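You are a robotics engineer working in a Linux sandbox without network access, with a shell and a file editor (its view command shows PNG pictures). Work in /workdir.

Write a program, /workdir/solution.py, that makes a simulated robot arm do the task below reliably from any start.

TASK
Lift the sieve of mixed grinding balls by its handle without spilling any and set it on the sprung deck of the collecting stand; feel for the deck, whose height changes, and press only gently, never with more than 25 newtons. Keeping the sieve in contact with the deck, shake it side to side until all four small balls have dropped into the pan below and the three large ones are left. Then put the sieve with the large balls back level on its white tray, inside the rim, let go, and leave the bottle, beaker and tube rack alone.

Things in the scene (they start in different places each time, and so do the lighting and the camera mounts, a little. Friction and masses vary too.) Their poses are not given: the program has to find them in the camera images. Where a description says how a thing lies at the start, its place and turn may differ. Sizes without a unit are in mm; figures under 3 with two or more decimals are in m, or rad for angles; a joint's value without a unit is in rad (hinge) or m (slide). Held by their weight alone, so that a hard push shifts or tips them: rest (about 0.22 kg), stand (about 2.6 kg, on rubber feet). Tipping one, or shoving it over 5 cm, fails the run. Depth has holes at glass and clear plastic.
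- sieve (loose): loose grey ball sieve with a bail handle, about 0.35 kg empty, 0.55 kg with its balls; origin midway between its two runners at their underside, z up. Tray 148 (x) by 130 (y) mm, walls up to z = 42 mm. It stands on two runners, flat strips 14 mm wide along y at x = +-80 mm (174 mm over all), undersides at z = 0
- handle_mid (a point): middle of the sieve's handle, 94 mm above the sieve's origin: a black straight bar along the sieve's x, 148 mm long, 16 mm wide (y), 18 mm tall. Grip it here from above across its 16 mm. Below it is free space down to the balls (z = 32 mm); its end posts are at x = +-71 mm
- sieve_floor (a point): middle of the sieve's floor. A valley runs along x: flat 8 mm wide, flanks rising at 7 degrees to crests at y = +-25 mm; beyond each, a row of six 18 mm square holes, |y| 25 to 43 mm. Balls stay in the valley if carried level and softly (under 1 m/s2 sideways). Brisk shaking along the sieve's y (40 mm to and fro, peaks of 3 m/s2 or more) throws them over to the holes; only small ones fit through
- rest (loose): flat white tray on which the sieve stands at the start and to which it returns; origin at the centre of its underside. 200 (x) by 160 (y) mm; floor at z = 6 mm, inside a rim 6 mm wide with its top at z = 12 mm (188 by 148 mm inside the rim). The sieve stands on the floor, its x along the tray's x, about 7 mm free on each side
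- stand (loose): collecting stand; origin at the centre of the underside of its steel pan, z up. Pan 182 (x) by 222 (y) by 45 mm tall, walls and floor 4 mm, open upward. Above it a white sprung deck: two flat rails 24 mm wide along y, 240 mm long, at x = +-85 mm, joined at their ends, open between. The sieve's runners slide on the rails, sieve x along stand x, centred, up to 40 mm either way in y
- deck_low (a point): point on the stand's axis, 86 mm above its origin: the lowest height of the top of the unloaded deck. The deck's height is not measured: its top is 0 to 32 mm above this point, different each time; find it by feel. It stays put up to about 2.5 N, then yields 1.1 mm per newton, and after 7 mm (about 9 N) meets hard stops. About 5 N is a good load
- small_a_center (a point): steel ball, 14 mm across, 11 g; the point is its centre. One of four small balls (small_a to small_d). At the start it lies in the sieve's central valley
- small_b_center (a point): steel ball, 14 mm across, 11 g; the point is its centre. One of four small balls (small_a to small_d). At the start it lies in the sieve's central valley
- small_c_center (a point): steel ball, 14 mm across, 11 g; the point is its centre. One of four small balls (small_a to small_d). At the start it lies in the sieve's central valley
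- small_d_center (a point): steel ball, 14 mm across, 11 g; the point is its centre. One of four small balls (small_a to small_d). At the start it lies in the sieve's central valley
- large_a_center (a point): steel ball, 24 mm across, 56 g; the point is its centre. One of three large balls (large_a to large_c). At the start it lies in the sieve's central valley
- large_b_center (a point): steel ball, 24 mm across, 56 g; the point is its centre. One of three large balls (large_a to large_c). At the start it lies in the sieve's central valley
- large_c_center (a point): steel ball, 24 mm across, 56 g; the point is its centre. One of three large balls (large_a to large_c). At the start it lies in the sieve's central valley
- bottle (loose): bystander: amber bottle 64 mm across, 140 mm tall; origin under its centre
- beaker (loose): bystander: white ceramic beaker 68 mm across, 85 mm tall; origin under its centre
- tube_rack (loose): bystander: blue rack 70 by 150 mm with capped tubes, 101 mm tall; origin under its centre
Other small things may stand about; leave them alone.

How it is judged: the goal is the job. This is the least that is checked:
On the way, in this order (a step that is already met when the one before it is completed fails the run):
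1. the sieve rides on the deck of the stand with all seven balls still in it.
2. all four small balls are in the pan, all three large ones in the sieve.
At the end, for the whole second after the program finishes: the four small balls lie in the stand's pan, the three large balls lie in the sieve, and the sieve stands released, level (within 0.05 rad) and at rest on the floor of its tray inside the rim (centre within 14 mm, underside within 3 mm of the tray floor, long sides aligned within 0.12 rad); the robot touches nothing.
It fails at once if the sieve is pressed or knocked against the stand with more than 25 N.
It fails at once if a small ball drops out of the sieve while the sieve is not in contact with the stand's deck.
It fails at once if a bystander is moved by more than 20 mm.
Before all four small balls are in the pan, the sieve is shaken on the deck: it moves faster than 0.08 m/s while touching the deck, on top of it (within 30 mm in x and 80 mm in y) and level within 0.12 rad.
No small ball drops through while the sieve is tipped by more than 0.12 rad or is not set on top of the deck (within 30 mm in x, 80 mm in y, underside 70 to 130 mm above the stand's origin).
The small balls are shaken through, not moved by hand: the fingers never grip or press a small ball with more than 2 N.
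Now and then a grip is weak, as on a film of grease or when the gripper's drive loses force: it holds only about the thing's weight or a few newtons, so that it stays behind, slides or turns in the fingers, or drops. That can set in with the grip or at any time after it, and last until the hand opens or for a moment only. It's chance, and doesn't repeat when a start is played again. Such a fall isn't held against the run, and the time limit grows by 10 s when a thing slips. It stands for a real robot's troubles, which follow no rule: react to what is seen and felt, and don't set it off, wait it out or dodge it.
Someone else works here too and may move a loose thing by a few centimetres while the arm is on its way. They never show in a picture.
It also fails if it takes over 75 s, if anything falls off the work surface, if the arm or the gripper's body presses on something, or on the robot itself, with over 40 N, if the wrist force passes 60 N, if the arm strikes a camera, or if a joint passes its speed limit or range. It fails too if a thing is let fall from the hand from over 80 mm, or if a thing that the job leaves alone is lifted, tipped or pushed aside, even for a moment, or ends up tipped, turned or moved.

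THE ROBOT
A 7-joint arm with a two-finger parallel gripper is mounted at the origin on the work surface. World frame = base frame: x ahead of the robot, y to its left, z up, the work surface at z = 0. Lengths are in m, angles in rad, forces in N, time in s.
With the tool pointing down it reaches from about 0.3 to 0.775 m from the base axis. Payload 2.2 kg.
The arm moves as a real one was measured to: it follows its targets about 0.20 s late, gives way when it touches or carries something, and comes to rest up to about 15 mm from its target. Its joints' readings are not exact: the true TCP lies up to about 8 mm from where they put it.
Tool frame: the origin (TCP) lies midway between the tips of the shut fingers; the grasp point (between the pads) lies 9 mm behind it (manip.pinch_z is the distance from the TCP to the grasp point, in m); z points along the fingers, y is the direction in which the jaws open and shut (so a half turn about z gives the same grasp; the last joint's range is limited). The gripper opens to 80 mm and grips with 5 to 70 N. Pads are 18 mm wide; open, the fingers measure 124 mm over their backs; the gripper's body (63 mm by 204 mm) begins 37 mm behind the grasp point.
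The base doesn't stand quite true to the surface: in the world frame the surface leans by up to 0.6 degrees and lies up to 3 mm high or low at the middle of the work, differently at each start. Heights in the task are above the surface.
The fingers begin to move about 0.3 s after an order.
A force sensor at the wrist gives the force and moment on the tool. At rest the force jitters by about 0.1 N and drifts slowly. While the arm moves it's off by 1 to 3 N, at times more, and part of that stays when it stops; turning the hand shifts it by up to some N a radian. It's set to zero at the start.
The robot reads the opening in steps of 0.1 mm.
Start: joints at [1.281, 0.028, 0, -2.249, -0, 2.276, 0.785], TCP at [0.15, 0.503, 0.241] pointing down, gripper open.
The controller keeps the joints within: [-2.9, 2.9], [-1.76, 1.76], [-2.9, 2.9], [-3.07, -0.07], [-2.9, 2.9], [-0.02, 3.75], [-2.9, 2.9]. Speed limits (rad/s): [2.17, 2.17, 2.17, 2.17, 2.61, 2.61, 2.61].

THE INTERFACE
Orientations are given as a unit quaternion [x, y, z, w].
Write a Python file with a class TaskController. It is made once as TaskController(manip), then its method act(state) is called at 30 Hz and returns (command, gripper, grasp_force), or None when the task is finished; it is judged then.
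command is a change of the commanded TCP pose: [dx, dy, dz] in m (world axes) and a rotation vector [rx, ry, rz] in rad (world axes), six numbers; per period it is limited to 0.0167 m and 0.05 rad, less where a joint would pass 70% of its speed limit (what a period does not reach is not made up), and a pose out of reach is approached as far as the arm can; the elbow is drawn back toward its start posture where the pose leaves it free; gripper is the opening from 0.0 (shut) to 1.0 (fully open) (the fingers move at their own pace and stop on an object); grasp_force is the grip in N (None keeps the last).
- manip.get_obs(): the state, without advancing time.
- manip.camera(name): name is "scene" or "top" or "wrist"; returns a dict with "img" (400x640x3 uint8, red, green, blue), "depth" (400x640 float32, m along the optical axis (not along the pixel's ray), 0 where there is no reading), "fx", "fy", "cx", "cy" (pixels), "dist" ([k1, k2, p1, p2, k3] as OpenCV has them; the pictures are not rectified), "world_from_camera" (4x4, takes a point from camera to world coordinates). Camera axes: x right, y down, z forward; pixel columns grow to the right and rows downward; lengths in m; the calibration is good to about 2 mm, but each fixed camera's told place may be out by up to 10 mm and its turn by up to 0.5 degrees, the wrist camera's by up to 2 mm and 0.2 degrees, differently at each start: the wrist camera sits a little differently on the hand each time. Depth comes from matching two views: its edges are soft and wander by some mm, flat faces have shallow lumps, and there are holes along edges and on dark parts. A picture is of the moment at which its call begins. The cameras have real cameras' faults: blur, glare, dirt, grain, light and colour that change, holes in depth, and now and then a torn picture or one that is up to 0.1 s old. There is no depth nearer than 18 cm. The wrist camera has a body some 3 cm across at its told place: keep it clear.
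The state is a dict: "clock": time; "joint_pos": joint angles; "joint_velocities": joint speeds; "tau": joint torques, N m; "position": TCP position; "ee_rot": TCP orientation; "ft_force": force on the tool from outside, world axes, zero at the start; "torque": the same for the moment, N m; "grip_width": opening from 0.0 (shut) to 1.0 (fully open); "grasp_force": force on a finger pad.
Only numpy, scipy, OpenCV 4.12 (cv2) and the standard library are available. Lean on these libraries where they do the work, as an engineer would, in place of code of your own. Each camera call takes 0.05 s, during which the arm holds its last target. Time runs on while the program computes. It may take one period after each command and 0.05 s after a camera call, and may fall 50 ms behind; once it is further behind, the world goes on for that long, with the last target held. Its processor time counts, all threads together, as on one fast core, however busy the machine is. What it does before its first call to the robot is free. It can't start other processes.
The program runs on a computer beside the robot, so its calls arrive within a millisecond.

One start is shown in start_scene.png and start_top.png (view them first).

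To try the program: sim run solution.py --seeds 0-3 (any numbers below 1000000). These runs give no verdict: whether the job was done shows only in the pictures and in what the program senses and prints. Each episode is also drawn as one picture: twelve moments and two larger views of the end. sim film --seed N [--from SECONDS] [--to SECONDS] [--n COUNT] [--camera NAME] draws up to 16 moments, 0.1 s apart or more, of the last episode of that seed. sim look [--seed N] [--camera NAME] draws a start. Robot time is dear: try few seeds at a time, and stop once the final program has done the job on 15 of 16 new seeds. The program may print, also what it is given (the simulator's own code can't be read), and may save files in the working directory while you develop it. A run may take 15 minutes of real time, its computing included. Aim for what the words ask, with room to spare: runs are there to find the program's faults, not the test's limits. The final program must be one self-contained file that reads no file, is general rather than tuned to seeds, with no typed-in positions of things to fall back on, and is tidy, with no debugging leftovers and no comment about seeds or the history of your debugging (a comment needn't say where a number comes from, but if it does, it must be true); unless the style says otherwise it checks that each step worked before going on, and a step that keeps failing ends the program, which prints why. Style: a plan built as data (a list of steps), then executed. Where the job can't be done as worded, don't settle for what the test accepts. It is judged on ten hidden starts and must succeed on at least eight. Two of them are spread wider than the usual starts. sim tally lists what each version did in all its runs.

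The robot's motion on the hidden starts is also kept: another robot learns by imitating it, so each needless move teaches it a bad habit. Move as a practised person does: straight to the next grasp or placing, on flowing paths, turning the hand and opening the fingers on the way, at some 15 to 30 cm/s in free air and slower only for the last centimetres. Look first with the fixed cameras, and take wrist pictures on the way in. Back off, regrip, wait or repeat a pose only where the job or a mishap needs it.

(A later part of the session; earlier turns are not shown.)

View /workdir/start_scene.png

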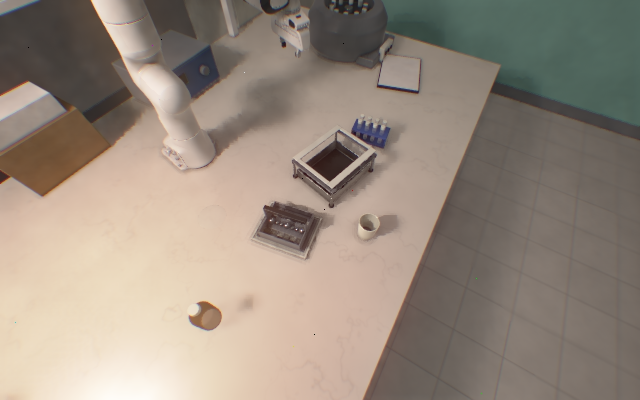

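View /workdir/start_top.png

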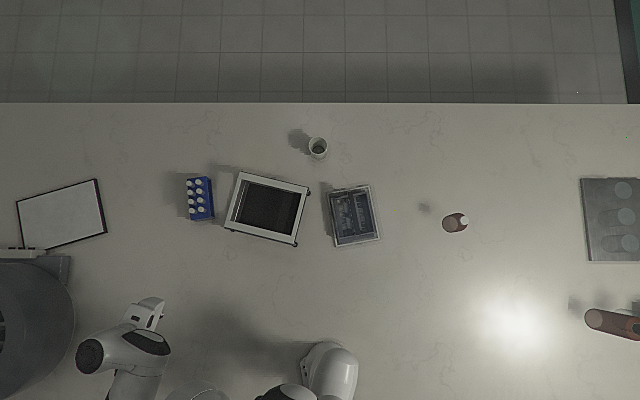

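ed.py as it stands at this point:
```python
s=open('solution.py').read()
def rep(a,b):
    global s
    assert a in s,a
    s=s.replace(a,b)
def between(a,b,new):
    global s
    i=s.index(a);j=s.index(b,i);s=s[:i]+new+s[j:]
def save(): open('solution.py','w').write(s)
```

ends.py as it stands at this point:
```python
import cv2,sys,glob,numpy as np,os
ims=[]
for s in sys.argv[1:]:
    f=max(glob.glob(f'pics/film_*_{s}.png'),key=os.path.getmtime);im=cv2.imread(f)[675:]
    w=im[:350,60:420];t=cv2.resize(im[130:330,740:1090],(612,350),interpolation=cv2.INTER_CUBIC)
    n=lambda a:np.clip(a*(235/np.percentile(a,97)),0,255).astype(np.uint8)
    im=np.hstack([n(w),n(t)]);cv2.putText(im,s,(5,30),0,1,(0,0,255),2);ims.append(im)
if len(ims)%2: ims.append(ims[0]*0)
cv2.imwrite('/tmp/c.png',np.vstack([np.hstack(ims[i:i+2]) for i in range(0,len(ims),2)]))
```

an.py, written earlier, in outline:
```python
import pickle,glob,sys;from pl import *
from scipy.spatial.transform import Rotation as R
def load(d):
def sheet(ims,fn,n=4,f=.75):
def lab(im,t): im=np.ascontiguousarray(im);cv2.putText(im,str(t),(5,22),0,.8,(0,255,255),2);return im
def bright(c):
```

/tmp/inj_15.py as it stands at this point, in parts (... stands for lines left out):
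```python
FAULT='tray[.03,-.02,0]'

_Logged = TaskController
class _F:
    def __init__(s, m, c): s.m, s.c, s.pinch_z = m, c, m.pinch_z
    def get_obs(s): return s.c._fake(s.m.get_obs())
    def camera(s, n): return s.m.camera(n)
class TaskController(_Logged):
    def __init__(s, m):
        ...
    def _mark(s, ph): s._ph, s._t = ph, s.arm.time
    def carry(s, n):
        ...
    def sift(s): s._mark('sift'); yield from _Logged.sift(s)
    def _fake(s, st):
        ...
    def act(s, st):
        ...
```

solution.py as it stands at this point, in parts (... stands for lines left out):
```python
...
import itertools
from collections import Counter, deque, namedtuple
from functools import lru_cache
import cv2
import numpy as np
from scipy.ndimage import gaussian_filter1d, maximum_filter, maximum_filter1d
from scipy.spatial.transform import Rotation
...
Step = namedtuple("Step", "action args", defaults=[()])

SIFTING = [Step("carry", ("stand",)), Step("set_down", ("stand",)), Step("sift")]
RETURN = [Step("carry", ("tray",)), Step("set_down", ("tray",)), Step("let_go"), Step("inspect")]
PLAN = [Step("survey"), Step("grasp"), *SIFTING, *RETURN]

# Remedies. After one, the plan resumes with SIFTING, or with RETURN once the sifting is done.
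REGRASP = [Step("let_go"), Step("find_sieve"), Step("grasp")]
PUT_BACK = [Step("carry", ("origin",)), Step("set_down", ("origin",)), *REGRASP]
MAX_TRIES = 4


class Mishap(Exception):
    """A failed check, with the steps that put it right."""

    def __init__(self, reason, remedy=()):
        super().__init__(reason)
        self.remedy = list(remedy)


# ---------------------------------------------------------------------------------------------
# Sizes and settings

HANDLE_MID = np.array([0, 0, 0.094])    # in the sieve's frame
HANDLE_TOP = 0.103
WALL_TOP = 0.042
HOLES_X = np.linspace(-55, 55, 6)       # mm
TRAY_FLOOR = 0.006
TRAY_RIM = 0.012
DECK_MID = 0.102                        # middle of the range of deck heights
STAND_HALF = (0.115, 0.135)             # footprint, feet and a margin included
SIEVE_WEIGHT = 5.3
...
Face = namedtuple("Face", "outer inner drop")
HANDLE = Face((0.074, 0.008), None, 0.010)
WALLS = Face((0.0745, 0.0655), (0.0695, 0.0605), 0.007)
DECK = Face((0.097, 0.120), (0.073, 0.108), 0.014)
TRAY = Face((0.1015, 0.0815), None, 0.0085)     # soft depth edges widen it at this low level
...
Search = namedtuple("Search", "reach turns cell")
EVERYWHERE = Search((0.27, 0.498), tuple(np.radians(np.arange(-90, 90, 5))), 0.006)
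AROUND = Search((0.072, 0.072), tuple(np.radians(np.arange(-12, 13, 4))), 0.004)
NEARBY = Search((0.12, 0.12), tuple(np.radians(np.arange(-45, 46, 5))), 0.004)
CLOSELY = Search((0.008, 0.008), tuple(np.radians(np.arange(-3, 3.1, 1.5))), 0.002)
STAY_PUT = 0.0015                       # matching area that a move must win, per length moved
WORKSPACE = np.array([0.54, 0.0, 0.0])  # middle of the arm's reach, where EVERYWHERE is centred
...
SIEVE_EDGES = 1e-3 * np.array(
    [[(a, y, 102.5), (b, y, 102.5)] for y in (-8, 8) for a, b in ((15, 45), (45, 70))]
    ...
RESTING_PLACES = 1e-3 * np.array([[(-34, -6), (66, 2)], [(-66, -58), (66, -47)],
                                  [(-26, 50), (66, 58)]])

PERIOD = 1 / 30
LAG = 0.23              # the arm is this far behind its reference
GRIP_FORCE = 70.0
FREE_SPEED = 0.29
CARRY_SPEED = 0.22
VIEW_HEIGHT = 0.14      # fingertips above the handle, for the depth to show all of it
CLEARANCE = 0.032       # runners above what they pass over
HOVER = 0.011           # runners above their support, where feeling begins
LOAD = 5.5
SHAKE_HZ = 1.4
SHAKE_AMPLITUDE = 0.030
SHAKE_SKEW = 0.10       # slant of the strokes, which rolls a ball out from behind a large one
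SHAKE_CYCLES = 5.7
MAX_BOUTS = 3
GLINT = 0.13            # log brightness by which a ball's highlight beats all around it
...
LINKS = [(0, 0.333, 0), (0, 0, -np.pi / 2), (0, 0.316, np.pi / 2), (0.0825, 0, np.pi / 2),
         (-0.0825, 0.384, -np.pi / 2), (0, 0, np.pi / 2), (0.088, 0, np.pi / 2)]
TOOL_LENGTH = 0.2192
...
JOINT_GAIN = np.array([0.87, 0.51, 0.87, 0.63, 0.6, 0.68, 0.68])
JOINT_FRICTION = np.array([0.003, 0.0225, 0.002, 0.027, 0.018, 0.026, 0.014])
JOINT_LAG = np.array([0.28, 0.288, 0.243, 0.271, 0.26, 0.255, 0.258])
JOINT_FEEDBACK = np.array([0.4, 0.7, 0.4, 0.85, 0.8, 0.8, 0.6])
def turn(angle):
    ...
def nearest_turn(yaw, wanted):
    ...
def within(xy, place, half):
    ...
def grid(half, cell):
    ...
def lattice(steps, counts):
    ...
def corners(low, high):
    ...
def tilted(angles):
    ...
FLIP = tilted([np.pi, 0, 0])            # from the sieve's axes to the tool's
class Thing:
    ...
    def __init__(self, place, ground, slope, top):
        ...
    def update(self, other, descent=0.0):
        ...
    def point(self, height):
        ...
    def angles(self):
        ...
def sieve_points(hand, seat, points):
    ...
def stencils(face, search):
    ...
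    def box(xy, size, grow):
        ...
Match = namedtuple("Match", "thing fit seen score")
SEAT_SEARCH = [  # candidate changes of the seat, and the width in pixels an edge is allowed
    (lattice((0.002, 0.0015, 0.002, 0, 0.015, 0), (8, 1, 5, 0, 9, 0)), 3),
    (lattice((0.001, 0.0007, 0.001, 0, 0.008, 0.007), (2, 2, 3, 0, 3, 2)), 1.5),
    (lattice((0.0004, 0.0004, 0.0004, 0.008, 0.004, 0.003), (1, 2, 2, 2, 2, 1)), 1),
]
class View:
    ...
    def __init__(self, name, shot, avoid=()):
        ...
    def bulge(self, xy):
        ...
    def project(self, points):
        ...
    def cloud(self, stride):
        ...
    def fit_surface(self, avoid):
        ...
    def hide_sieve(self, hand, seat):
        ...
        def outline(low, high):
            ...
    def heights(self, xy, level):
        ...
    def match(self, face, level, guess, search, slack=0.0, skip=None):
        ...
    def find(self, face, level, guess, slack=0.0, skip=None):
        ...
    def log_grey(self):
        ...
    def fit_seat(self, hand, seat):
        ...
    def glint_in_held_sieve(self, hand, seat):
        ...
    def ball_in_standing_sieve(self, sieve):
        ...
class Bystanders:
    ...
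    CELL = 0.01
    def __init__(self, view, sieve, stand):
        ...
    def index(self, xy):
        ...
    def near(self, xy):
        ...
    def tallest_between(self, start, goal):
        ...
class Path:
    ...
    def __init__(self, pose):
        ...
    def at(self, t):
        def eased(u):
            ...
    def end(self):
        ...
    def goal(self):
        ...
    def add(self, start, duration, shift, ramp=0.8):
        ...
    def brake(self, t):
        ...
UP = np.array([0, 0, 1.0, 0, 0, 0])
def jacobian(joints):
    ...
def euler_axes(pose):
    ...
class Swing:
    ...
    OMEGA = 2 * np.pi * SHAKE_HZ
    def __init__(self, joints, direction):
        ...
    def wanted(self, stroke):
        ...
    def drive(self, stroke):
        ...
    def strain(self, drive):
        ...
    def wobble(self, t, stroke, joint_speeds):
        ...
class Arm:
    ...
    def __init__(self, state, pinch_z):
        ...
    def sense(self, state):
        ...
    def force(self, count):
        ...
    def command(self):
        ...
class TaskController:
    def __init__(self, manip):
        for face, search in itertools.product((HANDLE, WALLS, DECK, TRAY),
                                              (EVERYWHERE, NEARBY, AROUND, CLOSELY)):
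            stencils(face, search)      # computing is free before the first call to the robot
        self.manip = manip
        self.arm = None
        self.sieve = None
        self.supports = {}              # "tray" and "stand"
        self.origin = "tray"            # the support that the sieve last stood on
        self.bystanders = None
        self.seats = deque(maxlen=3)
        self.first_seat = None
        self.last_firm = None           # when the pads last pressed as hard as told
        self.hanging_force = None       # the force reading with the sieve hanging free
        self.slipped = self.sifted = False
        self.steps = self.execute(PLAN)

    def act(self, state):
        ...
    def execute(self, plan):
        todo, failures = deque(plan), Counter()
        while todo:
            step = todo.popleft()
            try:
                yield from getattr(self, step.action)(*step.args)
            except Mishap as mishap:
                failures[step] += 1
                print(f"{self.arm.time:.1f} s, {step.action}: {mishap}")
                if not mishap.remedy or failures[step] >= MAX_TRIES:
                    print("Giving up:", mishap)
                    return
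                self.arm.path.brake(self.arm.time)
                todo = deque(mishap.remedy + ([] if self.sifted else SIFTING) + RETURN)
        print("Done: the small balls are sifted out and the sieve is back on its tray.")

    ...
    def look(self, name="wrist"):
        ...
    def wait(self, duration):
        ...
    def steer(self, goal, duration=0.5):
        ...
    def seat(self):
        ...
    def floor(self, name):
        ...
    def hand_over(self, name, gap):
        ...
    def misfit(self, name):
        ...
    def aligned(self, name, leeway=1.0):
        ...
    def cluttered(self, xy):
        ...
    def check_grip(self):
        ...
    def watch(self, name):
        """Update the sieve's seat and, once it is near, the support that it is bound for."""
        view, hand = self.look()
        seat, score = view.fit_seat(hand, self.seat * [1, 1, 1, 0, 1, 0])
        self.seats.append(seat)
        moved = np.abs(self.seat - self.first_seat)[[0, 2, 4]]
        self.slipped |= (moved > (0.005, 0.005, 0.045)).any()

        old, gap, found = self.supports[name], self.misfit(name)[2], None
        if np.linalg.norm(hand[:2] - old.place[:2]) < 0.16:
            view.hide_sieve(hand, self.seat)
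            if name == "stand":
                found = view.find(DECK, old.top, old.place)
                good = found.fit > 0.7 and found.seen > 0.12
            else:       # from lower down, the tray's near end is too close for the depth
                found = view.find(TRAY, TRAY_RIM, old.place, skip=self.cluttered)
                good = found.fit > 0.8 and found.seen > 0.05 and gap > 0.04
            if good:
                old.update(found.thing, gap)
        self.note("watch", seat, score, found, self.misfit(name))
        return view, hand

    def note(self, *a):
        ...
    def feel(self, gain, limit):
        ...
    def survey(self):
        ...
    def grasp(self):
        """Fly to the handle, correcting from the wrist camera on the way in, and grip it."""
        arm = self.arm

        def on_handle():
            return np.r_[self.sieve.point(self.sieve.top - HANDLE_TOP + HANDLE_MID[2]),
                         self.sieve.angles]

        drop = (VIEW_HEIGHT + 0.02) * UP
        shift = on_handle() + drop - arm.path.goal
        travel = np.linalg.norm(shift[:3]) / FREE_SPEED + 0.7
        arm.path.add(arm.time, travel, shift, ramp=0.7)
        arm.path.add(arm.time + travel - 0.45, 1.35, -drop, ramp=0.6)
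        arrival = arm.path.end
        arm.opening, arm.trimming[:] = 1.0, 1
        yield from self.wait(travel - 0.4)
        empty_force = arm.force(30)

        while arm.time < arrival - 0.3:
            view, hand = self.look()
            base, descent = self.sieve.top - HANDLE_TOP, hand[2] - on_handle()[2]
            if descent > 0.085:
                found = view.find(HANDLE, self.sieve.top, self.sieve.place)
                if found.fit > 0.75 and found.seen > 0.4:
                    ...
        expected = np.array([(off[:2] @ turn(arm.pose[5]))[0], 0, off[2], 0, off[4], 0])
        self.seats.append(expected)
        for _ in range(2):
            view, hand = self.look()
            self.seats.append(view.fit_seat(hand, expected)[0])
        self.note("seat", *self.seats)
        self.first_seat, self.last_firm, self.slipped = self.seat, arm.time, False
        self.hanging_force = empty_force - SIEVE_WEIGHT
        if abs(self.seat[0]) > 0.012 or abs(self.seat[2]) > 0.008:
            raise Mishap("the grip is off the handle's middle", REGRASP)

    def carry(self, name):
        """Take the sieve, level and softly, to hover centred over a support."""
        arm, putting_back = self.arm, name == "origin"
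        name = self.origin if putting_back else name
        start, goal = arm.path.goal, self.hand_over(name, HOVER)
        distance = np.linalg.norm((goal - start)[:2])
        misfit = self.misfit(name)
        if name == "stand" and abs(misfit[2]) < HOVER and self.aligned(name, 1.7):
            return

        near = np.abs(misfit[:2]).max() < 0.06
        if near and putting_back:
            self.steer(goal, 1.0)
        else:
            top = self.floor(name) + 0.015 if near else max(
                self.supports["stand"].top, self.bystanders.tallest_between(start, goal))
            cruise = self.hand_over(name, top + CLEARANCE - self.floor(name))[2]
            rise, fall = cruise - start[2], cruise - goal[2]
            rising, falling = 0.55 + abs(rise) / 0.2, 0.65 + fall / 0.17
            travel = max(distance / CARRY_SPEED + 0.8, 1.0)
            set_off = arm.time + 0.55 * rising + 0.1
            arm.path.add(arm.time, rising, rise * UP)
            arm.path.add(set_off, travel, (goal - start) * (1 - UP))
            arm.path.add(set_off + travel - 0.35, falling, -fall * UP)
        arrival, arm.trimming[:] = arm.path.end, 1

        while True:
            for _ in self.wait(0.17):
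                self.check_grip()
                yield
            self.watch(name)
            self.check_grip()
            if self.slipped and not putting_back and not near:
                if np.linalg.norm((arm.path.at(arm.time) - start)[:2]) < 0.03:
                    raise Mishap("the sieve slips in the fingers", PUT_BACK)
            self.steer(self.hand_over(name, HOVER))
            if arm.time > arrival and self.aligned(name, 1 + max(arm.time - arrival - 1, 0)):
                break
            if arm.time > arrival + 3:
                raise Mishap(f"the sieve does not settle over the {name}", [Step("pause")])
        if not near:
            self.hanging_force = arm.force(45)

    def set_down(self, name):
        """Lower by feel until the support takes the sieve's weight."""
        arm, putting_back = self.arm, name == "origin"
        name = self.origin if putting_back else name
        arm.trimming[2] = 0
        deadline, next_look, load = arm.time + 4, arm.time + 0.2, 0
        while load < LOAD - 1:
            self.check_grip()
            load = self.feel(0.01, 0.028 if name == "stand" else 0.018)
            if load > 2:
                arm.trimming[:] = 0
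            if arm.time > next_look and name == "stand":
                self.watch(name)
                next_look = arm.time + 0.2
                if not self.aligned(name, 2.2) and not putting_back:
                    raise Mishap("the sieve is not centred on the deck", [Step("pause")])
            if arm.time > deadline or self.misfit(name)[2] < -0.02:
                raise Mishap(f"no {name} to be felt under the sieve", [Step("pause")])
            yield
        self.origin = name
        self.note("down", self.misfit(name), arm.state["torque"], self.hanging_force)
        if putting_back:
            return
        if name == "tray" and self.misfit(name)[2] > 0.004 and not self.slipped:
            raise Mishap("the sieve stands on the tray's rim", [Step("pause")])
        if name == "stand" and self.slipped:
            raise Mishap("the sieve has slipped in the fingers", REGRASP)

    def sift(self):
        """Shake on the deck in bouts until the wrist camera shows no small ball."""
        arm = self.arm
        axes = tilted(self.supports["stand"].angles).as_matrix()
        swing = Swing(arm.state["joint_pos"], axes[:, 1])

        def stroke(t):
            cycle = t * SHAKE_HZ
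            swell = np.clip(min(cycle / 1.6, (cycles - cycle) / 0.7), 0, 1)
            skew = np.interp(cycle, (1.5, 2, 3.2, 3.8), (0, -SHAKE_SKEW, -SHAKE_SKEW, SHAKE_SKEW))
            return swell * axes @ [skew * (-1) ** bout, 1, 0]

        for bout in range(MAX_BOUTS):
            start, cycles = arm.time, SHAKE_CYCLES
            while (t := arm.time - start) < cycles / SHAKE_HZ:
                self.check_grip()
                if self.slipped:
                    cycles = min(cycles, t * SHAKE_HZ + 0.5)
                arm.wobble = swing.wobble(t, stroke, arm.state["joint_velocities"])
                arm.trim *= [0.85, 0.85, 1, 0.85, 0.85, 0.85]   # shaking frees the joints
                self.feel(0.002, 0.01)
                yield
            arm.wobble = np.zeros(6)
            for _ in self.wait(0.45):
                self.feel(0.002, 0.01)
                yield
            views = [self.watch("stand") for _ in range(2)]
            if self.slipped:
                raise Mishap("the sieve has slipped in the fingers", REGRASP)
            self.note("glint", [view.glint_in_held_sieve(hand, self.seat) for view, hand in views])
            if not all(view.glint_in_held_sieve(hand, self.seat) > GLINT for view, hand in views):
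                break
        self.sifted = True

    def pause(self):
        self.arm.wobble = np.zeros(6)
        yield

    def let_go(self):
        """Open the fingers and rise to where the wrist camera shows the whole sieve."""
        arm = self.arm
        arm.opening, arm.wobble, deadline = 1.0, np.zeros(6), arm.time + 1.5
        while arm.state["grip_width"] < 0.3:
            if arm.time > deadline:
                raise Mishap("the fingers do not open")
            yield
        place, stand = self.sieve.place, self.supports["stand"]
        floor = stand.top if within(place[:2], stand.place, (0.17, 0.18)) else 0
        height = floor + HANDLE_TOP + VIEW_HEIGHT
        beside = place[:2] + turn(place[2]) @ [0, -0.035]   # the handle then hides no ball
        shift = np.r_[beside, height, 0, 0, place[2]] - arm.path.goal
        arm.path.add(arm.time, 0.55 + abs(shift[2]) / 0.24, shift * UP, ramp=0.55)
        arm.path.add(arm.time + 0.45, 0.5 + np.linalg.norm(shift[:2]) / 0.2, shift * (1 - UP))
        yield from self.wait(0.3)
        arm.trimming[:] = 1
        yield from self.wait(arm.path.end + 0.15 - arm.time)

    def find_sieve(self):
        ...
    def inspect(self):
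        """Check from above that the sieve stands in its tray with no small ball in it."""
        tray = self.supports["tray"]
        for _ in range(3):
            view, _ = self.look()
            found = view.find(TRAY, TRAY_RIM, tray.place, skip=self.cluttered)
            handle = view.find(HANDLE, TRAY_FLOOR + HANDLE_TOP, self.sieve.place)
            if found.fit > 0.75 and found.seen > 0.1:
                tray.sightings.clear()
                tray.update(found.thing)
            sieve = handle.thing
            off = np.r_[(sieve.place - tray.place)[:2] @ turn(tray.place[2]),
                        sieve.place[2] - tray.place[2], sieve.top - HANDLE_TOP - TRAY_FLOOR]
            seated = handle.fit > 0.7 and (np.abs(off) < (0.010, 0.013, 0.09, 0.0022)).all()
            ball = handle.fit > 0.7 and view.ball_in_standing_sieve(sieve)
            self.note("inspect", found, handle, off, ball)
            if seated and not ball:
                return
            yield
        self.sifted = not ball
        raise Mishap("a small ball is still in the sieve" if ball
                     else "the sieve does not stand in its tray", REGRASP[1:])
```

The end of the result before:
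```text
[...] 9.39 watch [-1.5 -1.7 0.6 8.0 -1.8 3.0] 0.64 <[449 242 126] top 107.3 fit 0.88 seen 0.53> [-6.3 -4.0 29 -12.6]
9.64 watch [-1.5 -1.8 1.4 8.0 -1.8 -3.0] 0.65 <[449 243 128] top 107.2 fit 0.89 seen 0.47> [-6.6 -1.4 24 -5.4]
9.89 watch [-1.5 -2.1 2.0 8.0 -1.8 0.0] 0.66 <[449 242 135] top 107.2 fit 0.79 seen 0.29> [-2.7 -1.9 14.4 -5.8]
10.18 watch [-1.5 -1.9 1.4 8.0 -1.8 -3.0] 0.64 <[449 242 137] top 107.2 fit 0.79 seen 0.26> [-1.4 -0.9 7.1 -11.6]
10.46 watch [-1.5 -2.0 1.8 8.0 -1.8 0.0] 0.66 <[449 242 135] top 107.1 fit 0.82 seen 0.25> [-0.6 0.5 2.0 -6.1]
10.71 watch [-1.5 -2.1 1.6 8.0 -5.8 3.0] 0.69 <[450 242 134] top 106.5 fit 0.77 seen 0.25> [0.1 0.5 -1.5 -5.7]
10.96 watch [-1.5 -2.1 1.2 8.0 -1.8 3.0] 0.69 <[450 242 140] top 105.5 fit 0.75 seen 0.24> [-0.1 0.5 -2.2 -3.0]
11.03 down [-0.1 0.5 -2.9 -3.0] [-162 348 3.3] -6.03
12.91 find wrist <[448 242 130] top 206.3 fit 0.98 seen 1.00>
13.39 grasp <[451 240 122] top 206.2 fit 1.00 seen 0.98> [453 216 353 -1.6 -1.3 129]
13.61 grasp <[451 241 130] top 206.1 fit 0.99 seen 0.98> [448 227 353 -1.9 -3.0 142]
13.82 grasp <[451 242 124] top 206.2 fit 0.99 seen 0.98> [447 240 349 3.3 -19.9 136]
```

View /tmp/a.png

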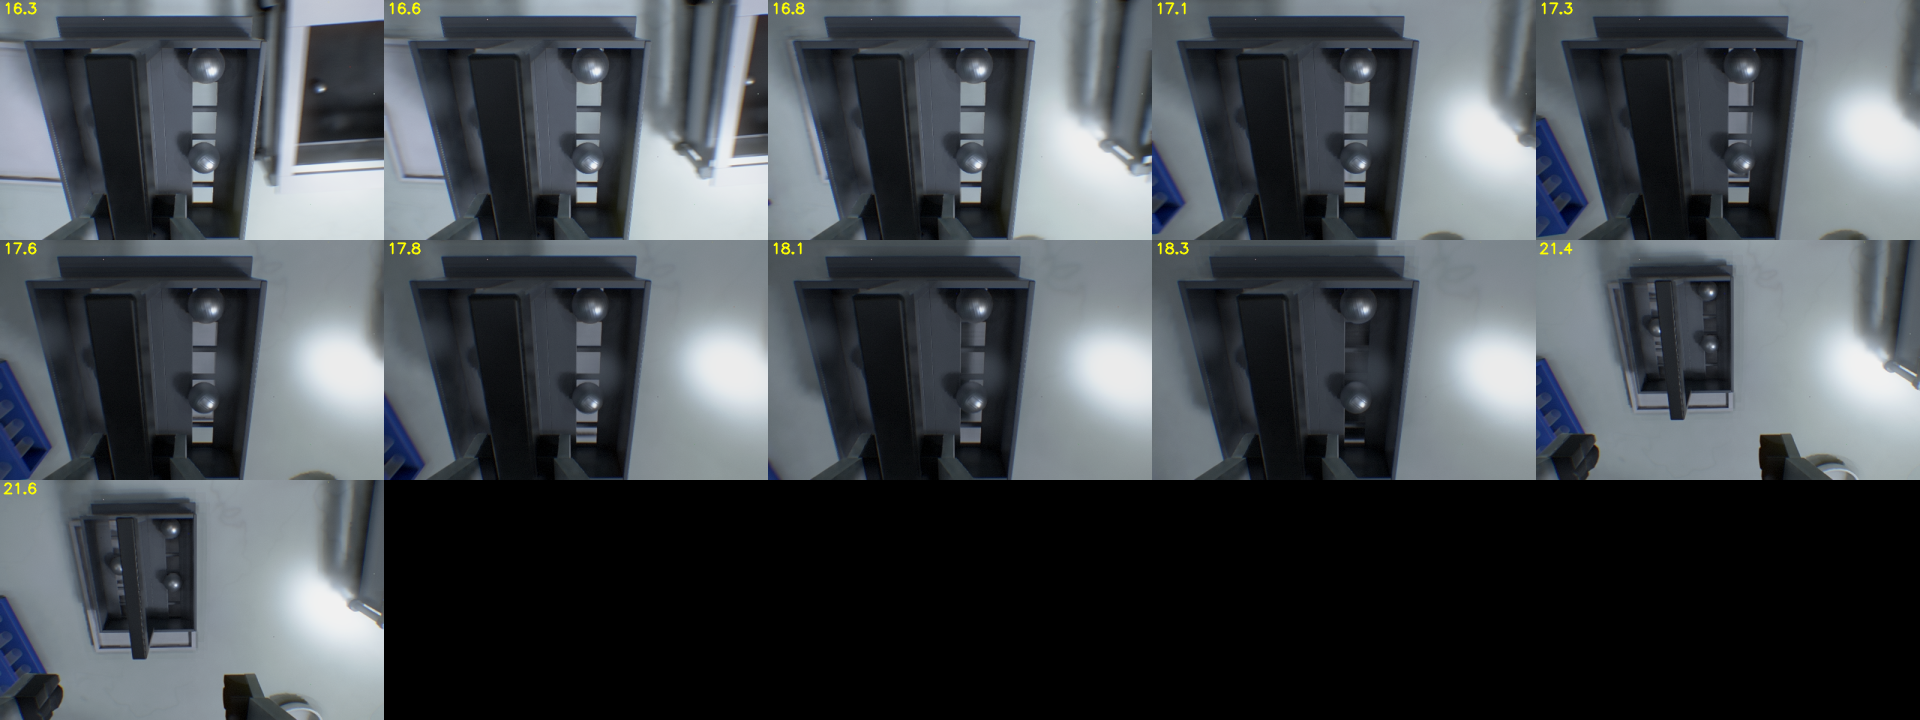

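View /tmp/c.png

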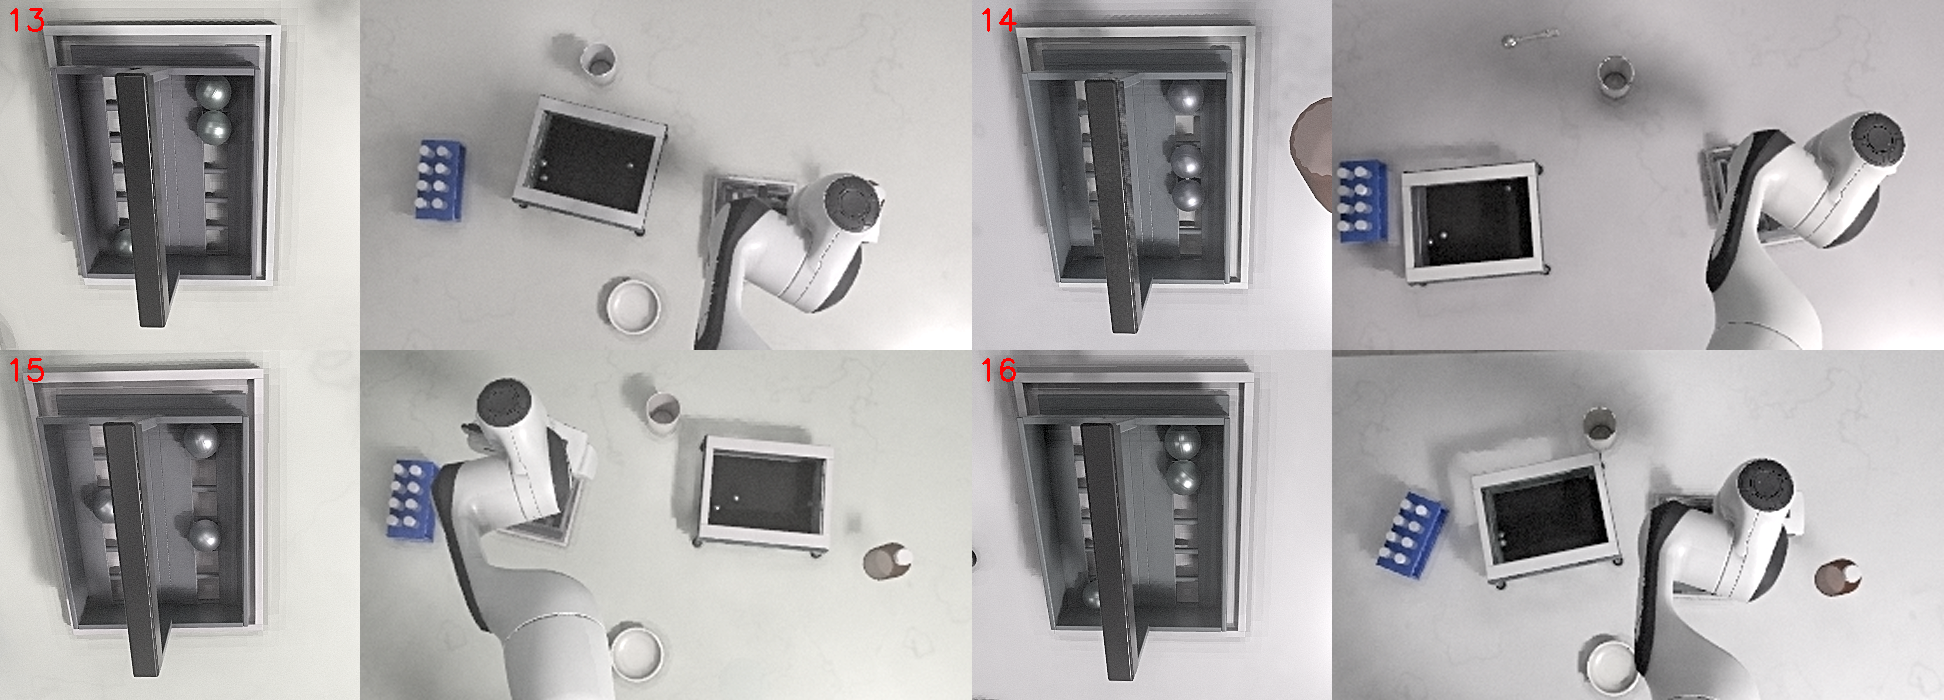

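```bash
cd /workdir; python3 - <<'E'
from ed import *
between('class Mishap','# -----','''class Mishap(Exception):
    """A failed check, with the steps that put it right, or None if nothing does."""

    def __init__(self, reason, remedy=None):
        super().__init__(reason)
        self.remedy = remedy


''')
rep('MAX_TRIES = 4','TRY_AGAIN = []\nMAX_TRIES = 4')
rep('REGRASP = [Step("let_go"), Step("find_sieve"), Step("grasp")]','PICK_UP = [Step("find_sieve"), Step("grasp")]\nREGRASP = [Step("let_go"), *PICK_UP]')
rep('REGRASP[1:]','PICK_UP')
rep('[Step("pause")]','TRY_AGAIN')
between('    def pause(self)','    def let_go','')
rep('if not mishap.remedy or','if mishap.remedy is None or')
rep('''                self.arm.path.brake(self.arm.time)
''','''                self.arm.path.brake(self.arm.time)
                self.arm.wobble = np.zeros(6)
''')
rep('arm.opening, arm.wobble, deadline = 1.0, np.zeros(6), arm.time + 1.5','arm.opening, deadline = 1.0, arm.time + 1.5')
between('        old, gap, found =','        self.note("watch"','''        support, gap, found = self.supports[name], self.misfit(name)[2], None
        if np.linalg.norm(hand[:2] - support.place[:2]) < (0.16 if name == "stand" else 0.22):
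            view.hide_sieve(hand, self.seat)
            if name == "stand":
                found = view.find(DECK, support.top, support.place)
                if found.fit > 0.62 and found.seen > 0.12:
                    support.update(found.thing, gap)
            elif gap > 0.04:        # from lower down, the tray is too near for the depth
                found = view.find(TRAY, TRAY_RIM, support.place, skip=self.cluttered)
                if found.fit > 0.8 and found.seen > 0.05:
                    for _ in range(2 if found.seen > 0.2 else 1):   # a wide view outvotes old ones
                        support.update(found.thing, gap)
''')
between('        drop = (VIEW_HEIGHT','        arrival = arm.path.end','''        drop = (VIEW_HEIGHT + 0.02) * UP
        start, shift = arm.path.goal, on_handle() + drop - arm.path.goal
        travel = np.linalg.norm(shift[:3]) / FREE_SPEED + 0.7
        arm.path.add(arm.time, travel, shift, ramp=0.7)
        arm.path.add(arm.time + travel - 0.55, 1.4, -drop, ramp=0.65)
        innermost = min(np.linspace(start, start + shift, 20)[:, :2], key=np.linalg.norm)
        bow = np.r_[innermost * max(MIN_RADIUS / np.linalg.norm(innermost) - 1, 0), np.zeros(4)]
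        arm.path.add(arm.time, travel / 2, bow)
        arm.path.add(arm.time + travel / 2, travel / 2, -bow)
''')
rep('yield from self.wait(travel - 0.4)','yield from self.wait(travel - 0.5)')
rep('CARRY_SPEED = 0.22','CARRY_SPEED = 0.22\nMIN_RADIUS = 0.33       # the hand stays this far from the base axis')
rep('''        self.hanging_force = empty_force - SIEVE_WEIGHT
''','''        self.hanging_force = empty_force - SIEVE_WEIGHT
        if self.standing_height is None:
            self.standing_height = arm.pose[2] + self.seat[2]
''')
rep('        self.slipped = self.sifted = False','        self.standing_height = None     # of the handle, with the sieve on the tray\'s floor\n        self.slipped = self.sifted = self.met_rim = False')
between('        if name == "tray" and self.misfit(name)[2] > 0.004','        if name == "stand" and self.slipped','''        too_high = arm.pose[2] + self.seat[2] - self.standing_height > 0.0035
        if name == "tray" and too_high and not (self.slipped or self.met_rim):
            self.met_rim = True     # a second time it is left to inspect, which has a clear view
            raise Mishap("the sieve has come down on the tray's rim", TRY_AGAIN)
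''')
rep('self.hanging_force)\n        if putting','self.hanging_force, arm.pose[2:3] + self.seat[2] - self.standing_height)\n        if putting')
between('            top = self.floor(name) + 0.015','            rise, fall','''            if near:
                top = self.floor(name) + (0 if name == "stand" else 0.06)
            else:
                top = max(self.supports["stand"].top, self.bystanders.tallest_between(start, goal))
            cruise = goal[2] - HOVER - self.floor(name) + top + CLEARANCE
''')
rep('set_off = arm.time + 0.55 * rising + 0.1','set_off = arm.time + max(rising * np.interp(distance, (0.28, 0.4), (0.5, 0.36)), 0.4)')
rep('set_off + travel - 0.35','set_off + travel - 0.45')
rep('''            if arm.time > arrival and self.aligned(name, 1 + max(arm.time - arrival - 1, 0)):''','''            leeway = np.interp(arm.time - arrival, (1, 2), (1, 2))
            if arm.time > arrival and self.supports[name].sightings and self.aligned(name, leeway):''')
rep('''                self.feel(0.002, 0.01)
                yield
            arm.wobble''','''                if self.feel(0.002, 0.01) > 16:
                    raise Mishap("the sieve catches on the deck", TRY_AGAIN)
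                yield
            arm.wobble''')
rep('''                break
        self.sifted = True''','''                break
            if abs(self.misfit("stand")[0]) > 0.006:
                raise Mishap("the sieve has wandered across the rails", TRY_AGAIN)
        self.sifted = True      # a glint that outlasts every bout is left to inspect's depth''')
save()
E
t(){ echo "FAULT='$2'" | cat - inj.py > /tmp/inj_$1.py; cat solution.py hook.py /tmp/inj_$1.py > dev_$1.py; sim run dev_$1.py --seeds $1 | grep -v drawn; }
t 17 "stay carrytray 0"; t 15 "tray[.03,-.02,0]"; t 18 "tray[-.03,-.02,0]"; t 19 "stay2 carrystand 0.8";  for d in $(ls -tdr data/run_* | tail -4); do echo $d; grep -E "down|insp|find|glint" $d/notes | cut -c1-190; done; python3 ends.py 17 15 18 19
```

View /tmp/c.png

```text
seed 17: ran (27.18 s, 0.05 s of it while the program computed)
  peaks (forces smoothed over 0.04 s; joint_speed as a share of its limit): {'wrist_N': 7.68, 'joint_speed': 0.25}
  printed:
    INJECT stay carrytray 0 13.2333
    13.9 s, carry: the sieve slips in the fingers
    14.4 s, carry: the sieve has left the fingers
    Done: the small balls are sifted out and the sieve is back on its tray.
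    /workdir/data/run_198023_744
1 run
seed 15: ran (28.09 s, 0.31 s of it while the program computed)
  peaks (forces smoothed over 0.04 s; joint_speed as a share of its limit): {'wrist_N': 15.44, 'joint_speed': 0.29}
  printed:
    4.5 s, carry: the sieve slips in the fingers
    5.0 s, carry: the sieve has left the fingers
    Done: the small balls are sifted out and the sieve is back on its tray.
    /workdir/data/run_198655_558
1 run
seed 18: ran (23.8 s, 0.38 s of it while the program computed)
  peaks (forces smoothed over 0.04 s; joint_speed as a share of its limit): {'wrist_N': 7.22, 'joint_speed': 0.37}; upsets: ['stand was moved 35 mm at 7.6 s']
  printed:
    Done: the small balls are sifted out and the sieve is back on its tray.
    /workdir/data/run_199173_843
1 run
seed 19: ran (36.43 s, 0.16 s of it while the program computed)
  peaks (forces smoothed over 0.04 s; joint_speed as a share of its limit): {'wrist_N': 7.39, 'joint_speed': 0.3}
  printed:
    INJECT stay2 carrystand 0.8 5.85
    6.4 s, carry: the sieve has left the fingers
    11.8 s, carry: the sieve slips in the fingers
    Done: the small balls are sifted out and the sieve is back on its tray.
    /workdir/data/run_200015_189
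1 run
data/run_198023_744
8.53 down [-0.5 0.9 -2.2 -4.6] [30 368 129] -5.19 [79]
13.20 glint [np.float32(0.022435188), np.float32(0.023561)]
16.37 find wrist <[505 -193 64] top 193.1 fit 0.96 seen 0.92>
24.02 down [-0.1 -1.0 -0.0 -8.3] [40 546 201] -4.68 [-0.4]
25.83 inspect <[553 242 -41] top 15.7 fit 0.94 seen 0.56> <[551 238 -62] top 109.8 fit 0.99 seen 0.91> [-1.9 -3.9 -20 0.8] False
data/run_198655_558
6.88 find wrist <[643 243 -206] top 108.9 fit 0.97 seen 0.97>
14.31 down [-0.6 2.1 -3.5 0.5] [19.5 273 -169] -5.59 [74]
18.98 glint [np.float32(0.022471905), np.float32(0.01714325)]
24.86 down [0.6 -0.1 -1.4 -0.7] [8.0 153 -56] -5.68 [-0.2]
26.71 inspect <[640 245 -219] top 15.4 fit 0.94 seen 0.58> <[639 241 -232] top 109.3 fit 0.99 seen 0.98> [-0.2 -4.1 -13.0 0.3] False
data/run_199173_843
10.40 down [-1.3 0.3 -3.2 -0.6] [194 318 -35] -5.19 [84]
15.07 glint [np.float32(0.11324453), np.float32(0.12188864)]
20.57 down [-0.6 0.5 -2.4 11.2] [80 341 -167] -4.94 [0.1]
22.42 inspect <[622 -222 -179] top 15.5 fit 0.94 seen 0.55> <[619 -223 -172] top 108.9 fit 0.99 seen 0.83> [-3.0 -1.7 7.7 -0.1] False
data/run_200015_189
9.03 find wrist <[553 -172 -75] top 112.7 fit 0.94 seen 0.83>
15.00 down [0.0 0.1 -8.5 -1.4] [-182 188 -27] -5.64 [-9.2]
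16.85 find wrist <[555 -191 -193] top 109.5 fit 0.99 seen 0.83>
23.53 down [-1.0 1.2 -2.8 -14.6] [-29 395 -0.2] -5.29 [95]
28.20 glint [np.float32(0.045422077), np.float32(0.047135353)]
33.22 down [0.9 0.6 -0.4 6.1] [39 374 -55] -5.04 [-1.0]
35.03 inspect <[557 -187 -182] top 15.6 fit 0.92 seen 0.55> <[556 -188 -178] top 109.5 fit 0.99 seen 0.80> [-0.9 -0.7 3.8 0.5] False
```

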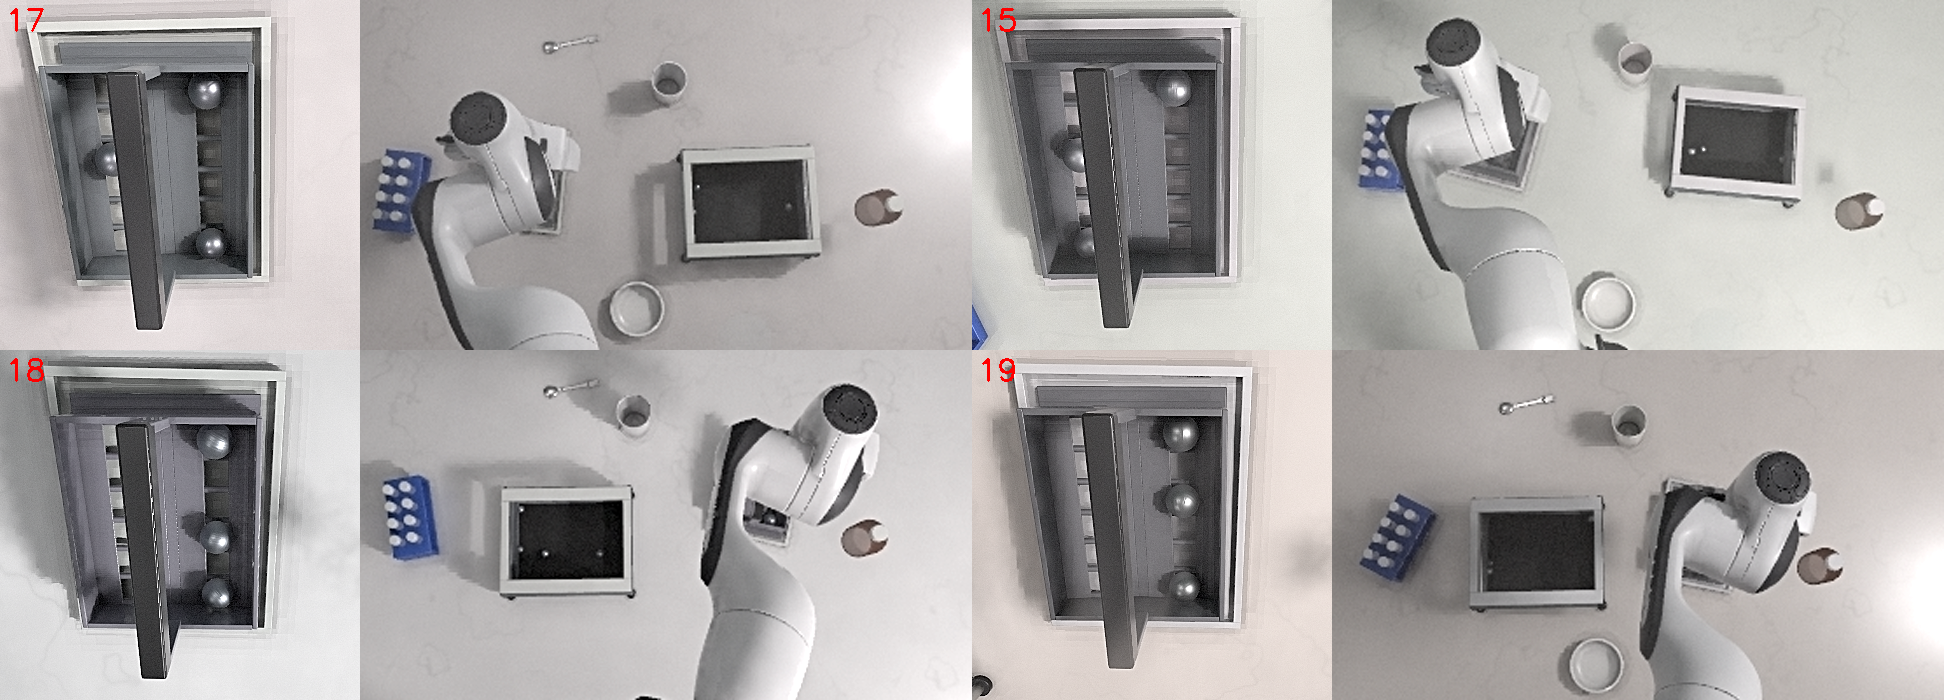

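```bash
cd /workdir; cut -c1-150 data/run_198655*/notes | awk '$1>3.5 && $1<7'; echo; cut -c1-150 data/run_200015*/notes | awk '$1>8.5 && $1<15.1'; python3 - <<'E'
from an import *
log,pics=load('198655');plots(log,'/tmp/b.png',3,8)
ims=[lab(bright(c),round(o['clock'],1)) for n,o,c in pics if 3.8<o['clock']<5.2][:5]
log,pics=load('200015');ims+=[lab(bright(c),round(o['clock'],1)) for n,o,c in pics if 10.8<o['clock']<15][:9]
log,pics=load('199173');ims+=[lab(bright(c),round(o['clock'],1)) for n,o,c in pics if 14.9<o['clock']<15.05][:1]
sheet(ims,'/tmp/a.png',5,.6)
E
```

View /tmp/a.png

View /tmp/b.png

```text
4.21 seat [0.1 0.0 1.8 0.0 -4.9 0.0] [-0.3 0.4 1.0 0.0 -4.9 4.0] [-0.5 0.3 0.8 0.0 -8.9 3.0]
4.46 watch [-0.7 0.7 0.6 0.0 -8.9 0.0] 0.68 None [2.6 431 -80 -144]
4.71 watch [-1.5 0.4 -1.2 0.0 -7.9 3.0] 0.66 None [6.0 3.5 4.4 7.3]
4.96 watch [-3.3 -0.4 -5.6 0.0 -12.9 -4.0] 0.50 None [5.9 3.7 29 3.0]
6.88 find wrist <[643 243 -206] top 108.9 fit 0.97 seen 0.97>

9.03 find wrist <[553 -172 -75] top 112.7 fit 0.94 seen 0.83>
9.38 grasp <[557 -174 -76] top 112.7 fit 0.98 seen 0.83> [552 -179 245 -3.2 0.4 -172]
9.60 grasp <[557 -174 -75] top 112.7 fit 0.97 seen 0.78> [554 -178 247 -2.1 -4.7 -141]
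9.82 grasp <[557 -173 -77] top 112.8 fit 0.98 seen 0.83> [556 -173 247 -0.3 -6.1 -98]
10.03 grasp <[557 -173 -78] top 112.8 fit 0.98 seen 0.86> [553 -171 225 -4.6 -21 -78]
10.25 grasp <[558 -169 -69] top 52.2 fit 0.60 seen 0.87> [551 -171 173 -7.3 -15.8 -76]
11.35 seat [0.0 0.0 -0.5 0.0 0.1 0.0] [-0.4 3.3 -7.7 16.0 -14.9 7.0] [0.0 2.1 -6.5 16.0 -10.9 4.0]
11.60 watch [-1.4 4.0 -12.3 -8.0 -31 3.0] 0.58 None [33 -300 -99 -84]
11.85 watch [-1.4 3.7 -11.5 -8.0 -31 3.0] 0.60 None [33 -299 -102 -85]
12.10 watch [-1.4 3.8 -11.3 -8.0 -31 0.0] 0.64 None [-0.4 17.7 24 117]
12.35 watch [-1.0 2.7 -8.7 8.0 -23 0.0] 0.62 <[557 -185 -186] top 9.6 fit 0.90 seen 0.07> [0.5 15.5 76 114]
12.60 watch [-0.4 3.8 -11.1 -8.0 -10.9 4.0] 0.63 <[560 -183 -220] top 7.4 fit 0.88 seen 0.11> [-6.1 8.2 56 66]
12.85 watch [0.0 3.8 -9.9 -8.0 -6.9 0.0] 0.63 None [-5.5 2.0 12.8 24]
13.10 watch [-0.4 3.9 -11.1 -8.0 -14.9 0.0] 0.58 None [-1.2 0.4 6.0 11.8]
15.00 down [0.0 0.1 -8.5 -1.4] [-182 188 -27] -5.64 [-9.2]
```

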